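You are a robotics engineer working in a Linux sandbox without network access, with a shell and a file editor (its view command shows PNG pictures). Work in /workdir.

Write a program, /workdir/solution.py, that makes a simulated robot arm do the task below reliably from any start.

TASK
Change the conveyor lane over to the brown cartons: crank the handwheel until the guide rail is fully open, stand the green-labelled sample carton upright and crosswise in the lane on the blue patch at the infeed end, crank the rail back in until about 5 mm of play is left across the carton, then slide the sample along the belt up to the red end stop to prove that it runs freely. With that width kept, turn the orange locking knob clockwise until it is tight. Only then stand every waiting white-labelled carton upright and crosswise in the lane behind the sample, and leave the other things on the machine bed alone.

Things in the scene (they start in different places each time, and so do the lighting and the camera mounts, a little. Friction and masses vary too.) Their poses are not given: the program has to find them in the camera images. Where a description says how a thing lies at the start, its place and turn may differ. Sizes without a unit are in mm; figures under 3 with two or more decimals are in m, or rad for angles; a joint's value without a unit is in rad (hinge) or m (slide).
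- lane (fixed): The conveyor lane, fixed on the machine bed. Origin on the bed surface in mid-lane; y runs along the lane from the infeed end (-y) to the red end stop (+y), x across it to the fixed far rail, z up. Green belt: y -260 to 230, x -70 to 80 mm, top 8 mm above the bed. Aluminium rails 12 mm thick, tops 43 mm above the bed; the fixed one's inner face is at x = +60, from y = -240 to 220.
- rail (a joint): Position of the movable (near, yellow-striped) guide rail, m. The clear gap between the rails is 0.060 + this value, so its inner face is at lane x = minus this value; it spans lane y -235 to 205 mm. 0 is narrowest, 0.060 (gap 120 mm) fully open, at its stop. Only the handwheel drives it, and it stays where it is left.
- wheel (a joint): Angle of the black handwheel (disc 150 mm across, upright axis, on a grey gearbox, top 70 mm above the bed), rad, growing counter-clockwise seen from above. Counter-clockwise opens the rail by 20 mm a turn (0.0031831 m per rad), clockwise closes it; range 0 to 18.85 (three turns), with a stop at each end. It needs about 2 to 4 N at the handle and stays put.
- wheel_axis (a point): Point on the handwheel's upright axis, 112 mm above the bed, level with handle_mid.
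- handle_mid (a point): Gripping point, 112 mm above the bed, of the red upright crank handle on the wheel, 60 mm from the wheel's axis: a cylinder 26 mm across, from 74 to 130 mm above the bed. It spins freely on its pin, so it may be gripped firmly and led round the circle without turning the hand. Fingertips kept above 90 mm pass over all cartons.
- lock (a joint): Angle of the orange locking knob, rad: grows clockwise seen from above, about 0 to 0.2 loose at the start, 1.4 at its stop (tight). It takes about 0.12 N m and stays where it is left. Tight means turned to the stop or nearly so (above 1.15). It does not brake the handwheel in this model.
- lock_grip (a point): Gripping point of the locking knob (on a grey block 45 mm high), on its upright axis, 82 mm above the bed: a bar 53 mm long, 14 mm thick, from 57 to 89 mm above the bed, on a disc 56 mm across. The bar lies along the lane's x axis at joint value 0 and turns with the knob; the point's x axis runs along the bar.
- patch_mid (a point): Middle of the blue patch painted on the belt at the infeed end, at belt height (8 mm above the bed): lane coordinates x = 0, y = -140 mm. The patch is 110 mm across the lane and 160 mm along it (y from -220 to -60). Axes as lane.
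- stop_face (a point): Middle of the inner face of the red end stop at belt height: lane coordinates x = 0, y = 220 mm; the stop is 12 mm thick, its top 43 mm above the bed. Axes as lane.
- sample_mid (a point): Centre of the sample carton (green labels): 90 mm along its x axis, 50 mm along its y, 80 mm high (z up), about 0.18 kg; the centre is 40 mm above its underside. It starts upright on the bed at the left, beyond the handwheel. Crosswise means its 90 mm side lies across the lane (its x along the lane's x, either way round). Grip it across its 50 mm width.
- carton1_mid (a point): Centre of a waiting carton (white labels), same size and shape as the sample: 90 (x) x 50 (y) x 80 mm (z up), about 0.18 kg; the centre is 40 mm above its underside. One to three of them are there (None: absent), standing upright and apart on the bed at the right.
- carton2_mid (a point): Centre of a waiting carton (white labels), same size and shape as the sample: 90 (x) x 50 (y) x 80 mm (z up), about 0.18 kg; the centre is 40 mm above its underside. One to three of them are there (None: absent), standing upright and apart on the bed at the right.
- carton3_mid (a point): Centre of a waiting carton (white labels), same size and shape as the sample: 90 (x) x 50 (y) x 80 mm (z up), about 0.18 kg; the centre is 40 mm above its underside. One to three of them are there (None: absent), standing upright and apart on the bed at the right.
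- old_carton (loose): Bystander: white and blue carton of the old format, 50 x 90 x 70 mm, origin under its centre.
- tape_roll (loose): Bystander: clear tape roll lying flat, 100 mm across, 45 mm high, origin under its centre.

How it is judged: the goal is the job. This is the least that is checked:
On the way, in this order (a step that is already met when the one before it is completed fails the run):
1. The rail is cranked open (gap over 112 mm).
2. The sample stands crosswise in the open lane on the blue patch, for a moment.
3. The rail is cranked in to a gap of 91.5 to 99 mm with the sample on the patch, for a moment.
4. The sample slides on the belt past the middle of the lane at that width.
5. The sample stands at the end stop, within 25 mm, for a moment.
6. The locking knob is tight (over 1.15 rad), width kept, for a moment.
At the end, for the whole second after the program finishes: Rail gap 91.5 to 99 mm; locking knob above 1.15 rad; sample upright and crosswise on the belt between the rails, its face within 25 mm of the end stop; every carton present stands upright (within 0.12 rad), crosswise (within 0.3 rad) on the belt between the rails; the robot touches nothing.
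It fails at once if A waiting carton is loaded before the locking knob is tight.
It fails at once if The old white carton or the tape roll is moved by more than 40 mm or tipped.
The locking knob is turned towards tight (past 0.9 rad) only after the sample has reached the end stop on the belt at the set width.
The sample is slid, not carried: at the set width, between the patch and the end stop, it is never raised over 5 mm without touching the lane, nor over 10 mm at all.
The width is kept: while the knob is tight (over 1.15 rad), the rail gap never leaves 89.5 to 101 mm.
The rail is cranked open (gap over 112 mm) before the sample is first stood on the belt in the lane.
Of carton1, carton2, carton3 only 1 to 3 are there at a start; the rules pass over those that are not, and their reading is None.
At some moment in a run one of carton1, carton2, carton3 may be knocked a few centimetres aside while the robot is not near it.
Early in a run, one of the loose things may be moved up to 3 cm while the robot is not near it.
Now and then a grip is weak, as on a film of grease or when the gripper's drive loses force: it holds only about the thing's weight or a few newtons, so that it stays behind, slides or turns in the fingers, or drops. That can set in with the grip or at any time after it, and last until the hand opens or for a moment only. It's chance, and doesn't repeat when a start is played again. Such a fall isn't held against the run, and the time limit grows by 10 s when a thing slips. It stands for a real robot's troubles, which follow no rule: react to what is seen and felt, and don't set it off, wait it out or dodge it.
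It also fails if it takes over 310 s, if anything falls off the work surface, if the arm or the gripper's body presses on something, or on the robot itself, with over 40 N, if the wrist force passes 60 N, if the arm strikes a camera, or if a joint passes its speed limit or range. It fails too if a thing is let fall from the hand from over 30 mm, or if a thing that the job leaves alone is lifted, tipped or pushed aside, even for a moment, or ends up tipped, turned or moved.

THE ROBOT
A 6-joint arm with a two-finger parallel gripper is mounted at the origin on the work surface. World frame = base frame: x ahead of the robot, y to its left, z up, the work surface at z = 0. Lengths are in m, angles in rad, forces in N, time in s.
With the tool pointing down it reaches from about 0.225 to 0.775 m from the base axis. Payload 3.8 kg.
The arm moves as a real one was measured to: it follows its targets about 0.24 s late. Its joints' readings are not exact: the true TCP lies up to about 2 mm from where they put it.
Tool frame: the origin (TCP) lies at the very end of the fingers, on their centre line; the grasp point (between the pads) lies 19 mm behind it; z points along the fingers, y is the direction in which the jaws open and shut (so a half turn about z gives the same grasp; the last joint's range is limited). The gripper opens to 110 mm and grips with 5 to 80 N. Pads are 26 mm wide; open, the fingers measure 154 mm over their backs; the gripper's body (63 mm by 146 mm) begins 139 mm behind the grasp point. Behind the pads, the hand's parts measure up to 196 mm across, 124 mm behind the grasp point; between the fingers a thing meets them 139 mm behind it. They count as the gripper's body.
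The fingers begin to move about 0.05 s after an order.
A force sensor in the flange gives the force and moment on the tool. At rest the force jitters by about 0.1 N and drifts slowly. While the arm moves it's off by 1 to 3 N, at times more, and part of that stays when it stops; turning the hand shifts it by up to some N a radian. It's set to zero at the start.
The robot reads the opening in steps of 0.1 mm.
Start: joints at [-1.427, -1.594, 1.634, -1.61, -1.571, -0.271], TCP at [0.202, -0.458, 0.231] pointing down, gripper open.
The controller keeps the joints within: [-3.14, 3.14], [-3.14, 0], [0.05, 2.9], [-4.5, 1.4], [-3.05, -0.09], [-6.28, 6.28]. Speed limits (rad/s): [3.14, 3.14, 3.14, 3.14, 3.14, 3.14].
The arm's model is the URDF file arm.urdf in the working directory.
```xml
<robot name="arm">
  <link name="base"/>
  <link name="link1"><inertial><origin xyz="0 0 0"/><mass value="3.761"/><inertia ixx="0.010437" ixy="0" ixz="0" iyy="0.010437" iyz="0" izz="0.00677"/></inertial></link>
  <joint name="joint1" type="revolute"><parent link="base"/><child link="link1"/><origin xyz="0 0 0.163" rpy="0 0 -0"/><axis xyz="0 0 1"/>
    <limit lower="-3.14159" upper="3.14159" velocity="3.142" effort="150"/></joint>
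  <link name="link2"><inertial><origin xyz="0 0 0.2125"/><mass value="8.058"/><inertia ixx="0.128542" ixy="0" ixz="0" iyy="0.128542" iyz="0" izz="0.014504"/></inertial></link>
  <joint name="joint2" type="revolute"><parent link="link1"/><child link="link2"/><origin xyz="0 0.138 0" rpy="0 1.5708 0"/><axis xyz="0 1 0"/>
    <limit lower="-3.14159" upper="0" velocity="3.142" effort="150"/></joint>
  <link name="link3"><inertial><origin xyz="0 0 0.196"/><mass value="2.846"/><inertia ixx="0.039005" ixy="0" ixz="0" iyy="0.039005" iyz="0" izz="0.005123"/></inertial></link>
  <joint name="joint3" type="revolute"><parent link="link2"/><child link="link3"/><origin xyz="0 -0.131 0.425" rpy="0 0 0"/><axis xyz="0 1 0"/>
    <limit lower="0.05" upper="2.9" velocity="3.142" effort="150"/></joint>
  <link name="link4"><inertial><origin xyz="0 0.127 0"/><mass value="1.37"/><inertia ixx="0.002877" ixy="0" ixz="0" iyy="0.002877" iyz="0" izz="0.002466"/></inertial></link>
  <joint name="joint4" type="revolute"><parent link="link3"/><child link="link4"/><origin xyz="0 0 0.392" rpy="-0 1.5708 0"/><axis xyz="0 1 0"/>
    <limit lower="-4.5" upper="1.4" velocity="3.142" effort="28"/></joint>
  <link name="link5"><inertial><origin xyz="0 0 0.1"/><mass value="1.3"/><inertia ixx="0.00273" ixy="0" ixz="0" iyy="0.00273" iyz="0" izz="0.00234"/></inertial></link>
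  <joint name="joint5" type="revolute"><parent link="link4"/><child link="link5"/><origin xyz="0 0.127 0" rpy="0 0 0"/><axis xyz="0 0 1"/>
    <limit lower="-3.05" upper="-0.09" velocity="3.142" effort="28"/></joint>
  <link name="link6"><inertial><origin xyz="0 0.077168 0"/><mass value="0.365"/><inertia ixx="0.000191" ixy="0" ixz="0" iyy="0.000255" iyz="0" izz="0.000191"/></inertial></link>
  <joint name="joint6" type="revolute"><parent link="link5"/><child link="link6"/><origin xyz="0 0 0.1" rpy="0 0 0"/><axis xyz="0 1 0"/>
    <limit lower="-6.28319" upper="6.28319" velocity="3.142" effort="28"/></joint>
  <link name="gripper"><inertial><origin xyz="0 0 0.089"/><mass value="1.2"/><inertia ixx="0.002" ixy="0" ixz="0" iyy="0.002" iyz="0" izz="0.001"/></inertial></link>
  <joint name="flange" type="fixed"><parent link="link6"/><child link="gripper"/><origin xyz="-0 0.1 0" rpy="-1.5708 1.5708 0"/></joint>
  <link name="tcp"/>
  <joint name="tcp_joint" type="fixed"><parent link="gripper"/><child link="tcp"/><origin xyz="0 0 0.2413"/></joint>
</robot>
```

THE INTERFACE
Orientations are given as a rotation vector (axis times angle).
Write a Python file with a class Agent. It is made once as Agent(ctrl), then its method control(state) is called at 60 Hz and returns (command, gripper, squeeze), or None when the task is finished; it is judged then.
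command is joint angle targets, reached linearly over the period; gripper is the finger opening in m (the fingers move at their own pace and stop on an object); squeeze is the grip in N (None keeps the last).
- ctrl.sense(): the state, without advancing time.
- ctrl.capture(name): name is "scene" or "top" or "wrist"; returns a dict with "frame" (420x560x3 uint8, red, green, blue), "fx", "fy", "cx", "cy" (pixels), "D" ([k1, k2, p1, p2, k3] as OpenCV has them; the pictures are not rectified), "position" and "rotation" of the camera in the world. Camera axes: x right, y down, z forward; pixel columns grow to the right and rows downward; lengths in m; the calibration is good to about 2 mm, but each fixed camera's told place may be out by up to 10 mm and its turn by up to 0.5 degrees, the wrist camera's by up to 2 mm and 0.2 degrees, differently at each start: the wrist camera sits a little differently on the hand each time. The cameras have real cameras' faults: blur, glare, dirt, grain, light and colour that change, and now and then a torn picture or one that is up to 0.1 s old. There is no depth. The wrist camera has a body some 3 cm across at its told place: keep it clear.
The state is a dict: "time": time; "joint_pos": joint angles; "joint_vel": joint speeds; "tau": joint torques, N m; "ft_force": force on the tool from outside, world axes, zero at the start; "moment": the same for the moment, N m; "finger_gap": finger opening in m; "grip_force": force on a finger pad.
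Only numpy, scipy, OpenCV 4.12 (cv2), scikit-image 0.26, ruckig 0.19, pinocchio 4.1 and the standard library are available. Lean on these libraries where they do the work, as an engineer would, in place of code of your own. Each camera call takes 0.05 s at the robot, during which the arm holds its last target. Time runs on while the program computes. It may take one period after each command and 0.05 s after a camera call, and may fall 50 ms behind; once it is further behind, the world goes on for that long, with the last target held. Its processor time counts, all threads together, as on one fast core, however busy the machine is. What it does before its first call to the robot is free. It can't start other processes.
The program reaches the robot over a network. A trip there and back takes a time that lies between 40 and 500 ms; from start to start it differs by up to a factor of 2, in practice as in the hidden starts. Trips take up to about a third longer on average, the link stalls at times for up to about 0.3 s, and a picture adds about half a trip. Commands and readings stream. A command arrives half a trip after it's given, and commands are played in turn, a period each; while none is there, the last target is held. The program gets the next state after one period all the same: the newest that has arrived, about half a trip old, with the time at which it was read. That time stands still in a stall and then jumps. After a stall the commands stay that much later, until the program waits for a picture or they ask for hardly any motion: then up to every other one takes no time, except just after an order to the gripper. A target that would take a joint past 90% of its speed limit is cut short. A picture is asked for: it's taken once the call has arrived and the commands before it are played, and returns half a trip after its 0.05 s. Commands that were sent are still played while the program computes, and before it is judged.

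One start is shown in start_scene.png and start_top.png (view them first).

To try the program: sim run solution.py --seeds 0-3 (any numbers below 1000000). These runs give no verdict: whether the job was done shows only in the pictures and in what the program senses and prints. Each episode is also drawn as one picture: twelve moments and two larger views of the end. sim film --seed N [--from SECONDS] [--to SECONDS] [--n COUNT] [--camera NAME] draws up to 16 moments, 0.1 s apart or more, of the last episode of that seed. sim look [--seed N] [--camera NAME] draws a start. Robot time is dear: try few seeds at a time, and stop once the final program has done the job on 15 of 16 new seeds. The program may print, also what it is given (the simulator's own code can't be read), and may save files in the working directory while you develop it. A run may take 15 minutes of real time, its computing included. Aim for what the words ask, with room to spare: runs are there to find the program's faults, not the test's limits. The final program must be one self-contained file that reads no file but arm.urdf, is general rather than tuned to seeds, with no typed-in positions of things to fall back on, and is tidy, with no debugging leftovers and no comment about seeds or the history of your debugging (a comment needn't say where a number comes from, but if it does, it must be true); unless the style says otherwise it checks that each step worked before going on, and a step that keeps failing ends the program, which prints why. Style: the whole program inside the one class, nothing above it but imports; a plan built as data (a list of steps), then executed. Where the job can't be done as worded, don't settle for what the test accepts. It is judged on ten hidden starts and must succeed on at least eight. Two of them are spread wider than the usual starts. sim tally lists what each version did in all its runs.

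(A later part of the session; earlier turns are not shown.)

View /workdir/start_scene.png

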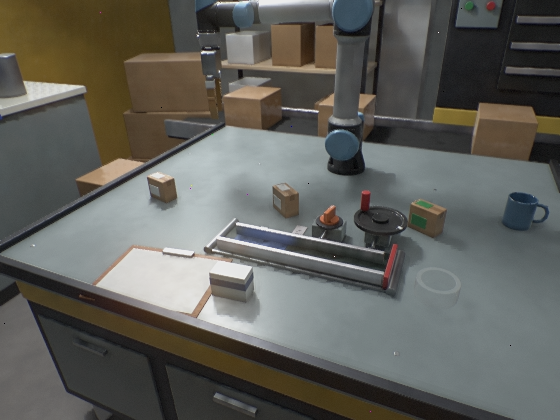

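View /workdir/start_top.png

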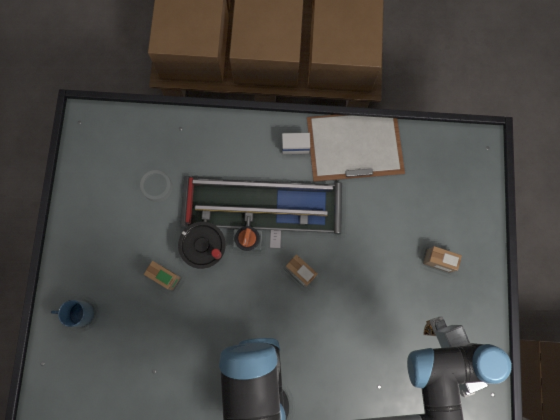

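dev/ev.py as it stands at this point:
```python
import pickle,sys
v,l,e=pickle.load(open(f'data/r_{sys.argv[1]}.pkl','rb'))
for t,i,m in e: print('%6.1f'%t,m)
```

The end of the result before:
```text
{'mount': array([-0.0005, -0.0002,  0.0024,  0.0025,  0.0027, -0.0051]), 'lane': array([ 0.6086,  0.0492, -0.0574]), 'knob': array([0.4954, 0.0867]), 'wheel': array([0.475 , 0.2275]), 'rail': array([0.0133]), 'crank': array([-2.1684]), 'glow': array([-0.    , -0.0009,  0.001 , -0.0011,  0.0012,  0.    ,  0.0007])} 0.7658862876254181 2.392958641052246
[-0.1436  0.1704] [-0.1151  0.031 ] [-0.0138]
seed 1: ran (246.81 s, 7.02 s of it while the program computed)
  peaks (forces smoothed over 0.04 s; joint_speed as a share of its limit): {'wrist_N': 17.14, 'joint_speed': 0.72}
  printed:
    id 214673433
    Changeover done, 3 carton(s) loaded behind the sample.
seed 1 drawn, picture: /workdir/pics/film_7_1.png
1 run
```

```bash
cd /workdir; python dev/ev.py 214673433 | cut -c1-230
```

View /workdir/pics/film_7_1.png

```text
   0.0 STEP find the machine
   6.2 fit [3] q=0.94 lane=[0.6153 0.0295 0.0506] rail=[0.0062] glow [-0.   0.  -0.   0.2  0.6  0.  -0.6]
  14.7 fit [2, 3, 4, 5, 6] q=0.85 lane=[0.6157 0.0284 0.0556] rail=[0.0058] wheel=[0.4626 0.1904] knob=[0.4998 0.0521] crank=[2.0273] mount=[ 0.0012 -0.0001  0.0021  0.002   0.002  -0.0047] glow [-0.  -0.7 -0.5 -1.   0.3  0.  -0.7
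  14.7 STEP crank the rail fully open
  43.8 fit [7] q=0.94 wheel=[0.4627 0.1906] crank=[0.0612] glow [ 0.  -0.7  0.  -1.   0.   0.   0. ]
  46.1 fit [8] q=0.97 lane=[0.6162 0.0285 0.0547] rail=[0.0595] glow [ 0.   0.   0.   0.   0.   0.  -0.9]
  46.1 STEP stand the sample on the blue patch
  48.8 fit [9] q=0.97 carton=[0.5485 0.3393 1.5485] base=[-0.] glow [ 0.   0.  -0.3  0.   0.   0.   0. ]
  48.8 grip (0.05, 0, 0.068)
  53.8 route ([array([0.6112, 0.2885, 4.6901]), array([ 0.6315, -0.1109,  3.1971])], 0.059)
  68.7 fit [12] q=1.00 carton=[ 0.6315 -0.1113  0.0576] base=[0.0078] glow [0. 0. 0. 0. 0. 0. 0.]
  68.7 STEP crank the rail in to 5 mm of play
  85.5 fit [13] q=0.81 wheel=[0.4626 0.1908] crank=[-1.4496] glow [-0.  -0.7  0.  -0.8  0.   0.   0. ]
  87.7 fit [14] q=0.85 lane=[0.6161 0.0285 0.0546] rail=[0.0351] glow [ 0.   0.   0.   0.   0.   0.  -0.8]
  87.7 STEP slide the sample to the end stop
  90.1 fit [15] q=0.91 carton=[ 0.6337 -0.1113  0.0533] base=[0.0078] glow [0.  0.  0.1 0.  0.  0.  0. ]
 110.0 fit [16] q=1.00 carton=[0.616  0.2241 0.0582] base=[0.0077] glow [0.  0.  0.1 0.  0.  0.  0. ]
 110.0 STEP tighten the locking knob
 112.3 fit [17] q=0.90 knob=[0.4999 0.0522] glow [-0.   0.  -0.2  0.   0.   0.   0. ]
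 112.3 lock 17 0.05999999999999989
 129.4 fit [18] q=0.92 knob=[0.5    0.0521] glow [ 0.   0.  -0.2  0.   0.   0.   0. ]
 129.4 lock 18 1.3999999999999992
 129.4 STEP find the waiting cartons
 131.8 fit [19] q=0.11 carton=[ 0.7404 -0.1481  1.7178] base=[0.] glow [0. 0. 0. 0. 0. 0. 0.]
 131.8 fit [19] q=0.84 carton=[0.6151 0.2235 0.0732] base=[0.0077] glow [ 0.   0.  -0.8  0.   0.   0.   0. ]
 131.8 fit [19] q=0.03 carton=[0.574  0.1032 1.5856] base=[0.008] glow [0. 0. 0. 0. 0. 0. 0.]
 131.8 fit [19] q=0.06 carton=[0.5732 0.0308 1.7146] base=[0.008] glow [0. 0. 0. 0. 0. 0. 0.]
 134.8 fit [20] q=0.78 carton=[ 0.348  -0.3224  2.8538] base=[-0.] glow [ 0.   0.  -0.3  0.   0.   0.   0. ]
 134.8 fit [20] q=0.27 carton=[ 0.5185 -0.4593  2.6286] base=[-0.0001] glow [ 0.   0.  -0.2  0.   0.   0.   0. ]
 134.8 fit [20] q=0.40 carton=[ 0.7083 -0.192   1.5979] base=[0.0079] glow [ 0.   0.  -0.2  0.   0.   0.   0. ]
 134.8 fit [20] q=0.16 carton=[ 0.4289 -0.3416  2.8788] base=[-0.] glow [ 0.  0. -0.  0.  0.  0.  0.]
 134.8 fit [20] q=0.94 carton=[ 0.4519 -0.2121  1.734 ] base=[-0.] glow [ 0.   0.  -0.3  0.   0.   0.   0. ]
 137.6 fit [21] q=0.66 carton=[ 0.3448 -0.3239  2.8563] base=[-0.0005] glow [ 0.   0.  -2.1  0.   0.   0.   0. ]
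 137.6 fit [21] q=0.93 carton=[ 0.452  -0.2128  1.741 ] base=[-0.0004] glow [ 0.   0.  -0.7  0.   0.   0.   0. ]
 137.6 fit [21] q=1.00 carton=[ 0.508  -0.4767  2.6152] base=[-0.] glow [ 0.   0.  -0.4  0.   0.   0.   0. ]
 137.6 fit [21] q=0.12 carton=[0.5122 0.0028 3.02  ] base=[-0.] glow [0. 0. 0. 0. 0. 0. 0.]
 140.2 fit [22] q=1.00 carton=[ 0.5083 -0.4766  2.6173] base=[-0.] glow [ 0.   0.  -0.2  0.   0.   0.   0. ]
 140.2 fit [22] q=0.82 carton=[ 0.4528 -0.2141  1.7152] base=[0.] glow [0. 0. 0. 0. 0. 0. 0.]
 140.2 fit [22] q=0.22 carton=[ 0.4659 -0.2896  1.757 ] base=[-0.0001] glow [ 0.   0.  -0.3  0.   0.   0.   0. ]
 143.1 fit [23] q=0.86 carton=[ 0.4528 -0.2131  1.7364] base=[-0.] glow [ 0.   0.  -0.1  0.   0.   0.   0. ]
 143.1 fit [23] q=0.21 carton=[0.6022 0.1413 1.6003] base=[0.008] glow [ 0.  0. -0.  0.  0.  0.  0.]
 143.1 fit [23] q=0.50 carton=[ 0.7563 -0.1606  1.7201] base=[0.0001] glow [0.  0.  0.3 0.  0.  0.  0. ]
 143.1 fit [23] q=0.07 carton=[ 0.5041 -0.2076  2.2818] base=[0.] glow [ 0.  0. -0.  0.  0.  0.  0.]
 152.0 fit [26] q=0.68 carton=[ 0.3471 -0.3229  2.8582] base=[-0.] glow [ 0.  0. -0.  0.  0.  0.  0.]
 152.0 STEP load a first carton
 155.3 fit [27] q=0.99 carton=[ 0.4525 -0.2139  1.7409] base=[0.0001] glow [ 0.   0.  -0.2  0.   0.   0.   0. ]
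 155.3 grip (0.035, 0, 0.068)
 160.7 route ([array([ 0.6323, -0.0909,  1.7409]), array([0.6259, 0.069 , 3.1971])], 0.059)
 176.2 fit [30] q=0.11 carton=[ 0.74   -0.1479  1.7635] base=[0.] glow [-0.  0.  0.  0.  0.  0.  0.]
 176.2 fit [30] q=0.28 carton=[0.5922 0.2012 1.4985] base=[0.008] glow [ 0.  0. -0.  0.  0.  0.  0.]
 176.2 fit [30] q=1.00 carton=[0.6252 0.0683 0.0612] base=[0.0079] glow [ 0.   0.  -0.1  0.   0.   0.   0. ]
 176.2 fit [30] q=0.00 carton=[0.577  0.1275 1.5708] base=[0.008] glow [0. 0. 0. 0. 0. 0. 0.]
 176.2 fit [30] q=0.38 carton=[0.6464 0.2041 1.6155] base=[0.0079] glow [ 0.  0. -0.  0.  0.  0.  0.]
 176.2 fit [30] q=0.20 carton=[0.5413 0.0513 0.3484] base=[0.0081] glow [0.  0.  0.3 0.  0.  0.  0. ]
 176.2 fit [30] q=0.06 carton=[ 0.747  -0.224   1.2803] base=[0.0001] glow [0.  0.  0.1 0.  0.  0.  0. ]
 179.2 fit [31] q=0.79 carton=[ 0.3479 -0.3223  2.8554] base=[-0.0001] glow [-0.   0.  -0.3  0.   0.   0.   0. ]
 179.2 fit [31] q=0.27 carton=[ 0.5185 -0.4591  2.6272] base=[-0.0001] glow [ 0.   0.  -0.2  0.   0.   0.   0. ]
 179.2 fit [31] q=0.40 carton=[ 0.7084 -0.1935  1.6169] base=[0.0077] glow [ 0.   0.  -0.6  0.   0.   0.   0. ]
 179.2 fit [31] q=0.16 carton=[ 0.4289 -0.3409  2.8893] base=[-0.] glow [ 0.  0. -0.  0.  0.  0.  0.]
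 181.7 fit [32] q=0.66 carton=[ 0.3449 -0.324   2.8573] base=[-0.0005] glow [ 0.  0. -2.  0.  0.  0.  0.]
 181.7 fit [32] q=0.97 carton=[ 0.508  -0.4766  2.6131] base=[-0.0001] glow [ 0.   0.  -0.4  0.   0.   0.   0. ]
 181.7 fit [32] q=0.12 carton=[0.5118 0.0028 3.0165] base=[-0.] glow [-0.  0.  0.  0.  0.  0.  0.]
 184.3 fit [33] q=1.00 carton=[ 0.5082 -0.4766  2.6157] base=[-0.] glow [ 0.   0.  -0.2  0.   0.   0.   0. ]
 184.3 STEP load a second carton, if there is one
 186.9 fit [34] q=1.00 carton=[ 0.3475 -0.3227  2.8608] base=[0.0001] glow [ 0.   0.  -0.1  0.   0.   0.   0. ]
 186.9 grip (0.035, 0, 0.068)
 192.2 route ([array([ 0.6317, -0.0358,  3.1971])], 0.059)
 206.4 fit [37] q=1.00 carton=[ 0.6316 -0.0365  0.055 ] base=[0.0079] glow [0.  0.  0.3 0.  0.  0.  0. ]
 206.4 fit [37] q=0.11 carton=[ 0.7404 -0.1483  1.7005] base=[0.] glow [0. 0. 0. 0. 0. 0. 0.]
 206.4 fit [37] q=0.26 carton=[0.5922 0.2015 1.4974] base=[0.008] glow [ 0.  0. -0.  0.  0.  0.  0.]
 206.4 fit [37] q=0.99 carton=[0.6252 0.0683 0.0594] base=[0.008] glow [ 0.   0.  -0.1  0.   0.   0.   0. ]
 206.4 fit [37] q=0.07 carton=[0.5733 0.1208 2.1841] base=[0.008] glow [ 0.  0. -0.  0.  0.  0.  0.]
 206.4 fit [37] q=0.35 carton=[0.6465 0.2041 1.6137] base=[0.008] glow [ 0.  0. -0.  0.  0.  0.  0.]
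 206.4 fit [37] q=0.20 carton=[0.5362 0.0249 2.4896] base=[0.] glow [0.  0.  0.1 0.  0.  0.  0. ]
 209.5 fit [38] q=0.93 carton=[ 0.6304 -0.0364  0.0339] base=[0.008] glow [ 0.  0. -0.  0.  0.  0.  0.]
 209.5 fit [38] q=0.41 carton=[ 0.5357 -0.4687  1.0554] base=[-0.] glow [ 0.  0. -0.  0.  0.  0.  0.]
 209.5 fit [38] q=0.33 carton=[ 0.7081 -0.1929  1.6075] base=[0.0077] glow [ 0.   0.  -0.6  0.   0.   0.   0. ]
 209.5 fit [38] q=0.13 carton=[ 0.5458 -0.0709  0.082 ] base=[0.0081] glow [0.  0.  0.1 0.  0.  0.  0. ]
 212.0 fit [39] q=1.00 carton=[ 0.5081 -0.4766  2.613 ] base=[-0.0001] glow [ 0.   0.  -0.3  0.   0.   0.   0. ]
 212.0 fit [39] q=0.12 carton=[0.5118 0.0028 3.01  ] base=[-0.] glow [0. 0. 0. 0. 0. 0. 0.]
 214.5 fit [40] q=1.00 carton=[ 0.5082 -0.4765  2.6171] base=[-0.] glow [ 0.   0.  -0.2  0.   0.   0.   0. ]
 214.5 STEP load a third carton, if there is one
 216.9 fit [41] q=0.94 carton=[ 0.5088 -0.4767  2.6148] base=[-0.0002] glow [ 0.   0.  -0.3  0.   0.   0.   0. ]
 216.9 grip (0.035, 0, 0.068)
 222.1 route ([array([ 0.6375, -0.1407,  3.1971])], 0.059)
 235.8 fit [44] q=1.00 carton=[ 0.6316 -0.0364  0.057 ] base=[0.0079] glow [0.  0.  0.3 0.  0.  0.  0. ]
 235.8 fit [44] q=0.96 carton=[ 0.6372 -0.1412  0.056 ] base=[0.0079] glow [ 0.   0.  -0.4  0.   0.   0.   0. ]
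 235.8 fit [44] q=0.11 carton=[ 0.7404 -0.1478  1.741 ] base=[0.] glow [0. 0. 0. 0. 0. 0. 0.]
 235.8 fit [44] q=0.78 carton=[0.6151 0.2239 0.0804] base=[0.0076] glow [ 0.   0.  -0.9  0.   0.   0.   0. ]
 235.8 fit [44] q=1.00 carton=[0.6252 0.0684 0.0599] base=[0.008] glow [ 0.   0.  -0.2  0.   0.   0.   0. ]
 235.8 fit [44] q=0.06 carton=[0.5717 0.1235 2.1351] base=[0.008] glow [ 0.   0.  -0.2  0.   0.   0.   0. ]
 235.8 fit [44] q=0.04 carton=[0.6168 0.1765 0.5505] base=[0.008] glow [0. 0. 0. 0. 0. 0. 0.]
 235.8 fit [44] q=0.16 carton=[0.5361 0.0245 2.4665] base=[0.0001] glow [0.  0.  0.2 0.  0.  0.  0. ]
 238.9 fit [45] q=0.82 carton=[ 0.6352 -0.1429  0.0581] base=[0.0085] glow [0.  0.  1.4 0.  0.  0.  0. ]
 238.9 fit [45] q=0.98 carton=[ 0.6311 -0.0372  3.173 ] base=[0.0081] glow [0. 0. 0. 0. 0. 0. 0.]
 238.9 fit [45] q=0.24 carton=[ 0.7301 -0.1886  1.8943] base=[-0.] glow [0. 0. 0. 0. 0. 0. 0.]
 238.9 fit [45] q=0.06 carton=[ 0.5216 -0.0665  0.1356] base=[0.] glow [0. 0. 0. 0. 0. 0. 0.]
 241.5 fit [46] q=0.12 carton=[0.5117 0.0028 3.0145] base=[-0.] glow [0. 0. 0. 0. 0. 0. 0.]
 241.5 STEP check the result
 244.8 fit [47] q=0.97 carton=[0.6159 0.2241 0.0604] base=[0.0078] glow [0.  0.  0.1 0.  0.  0.  0. ]
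```

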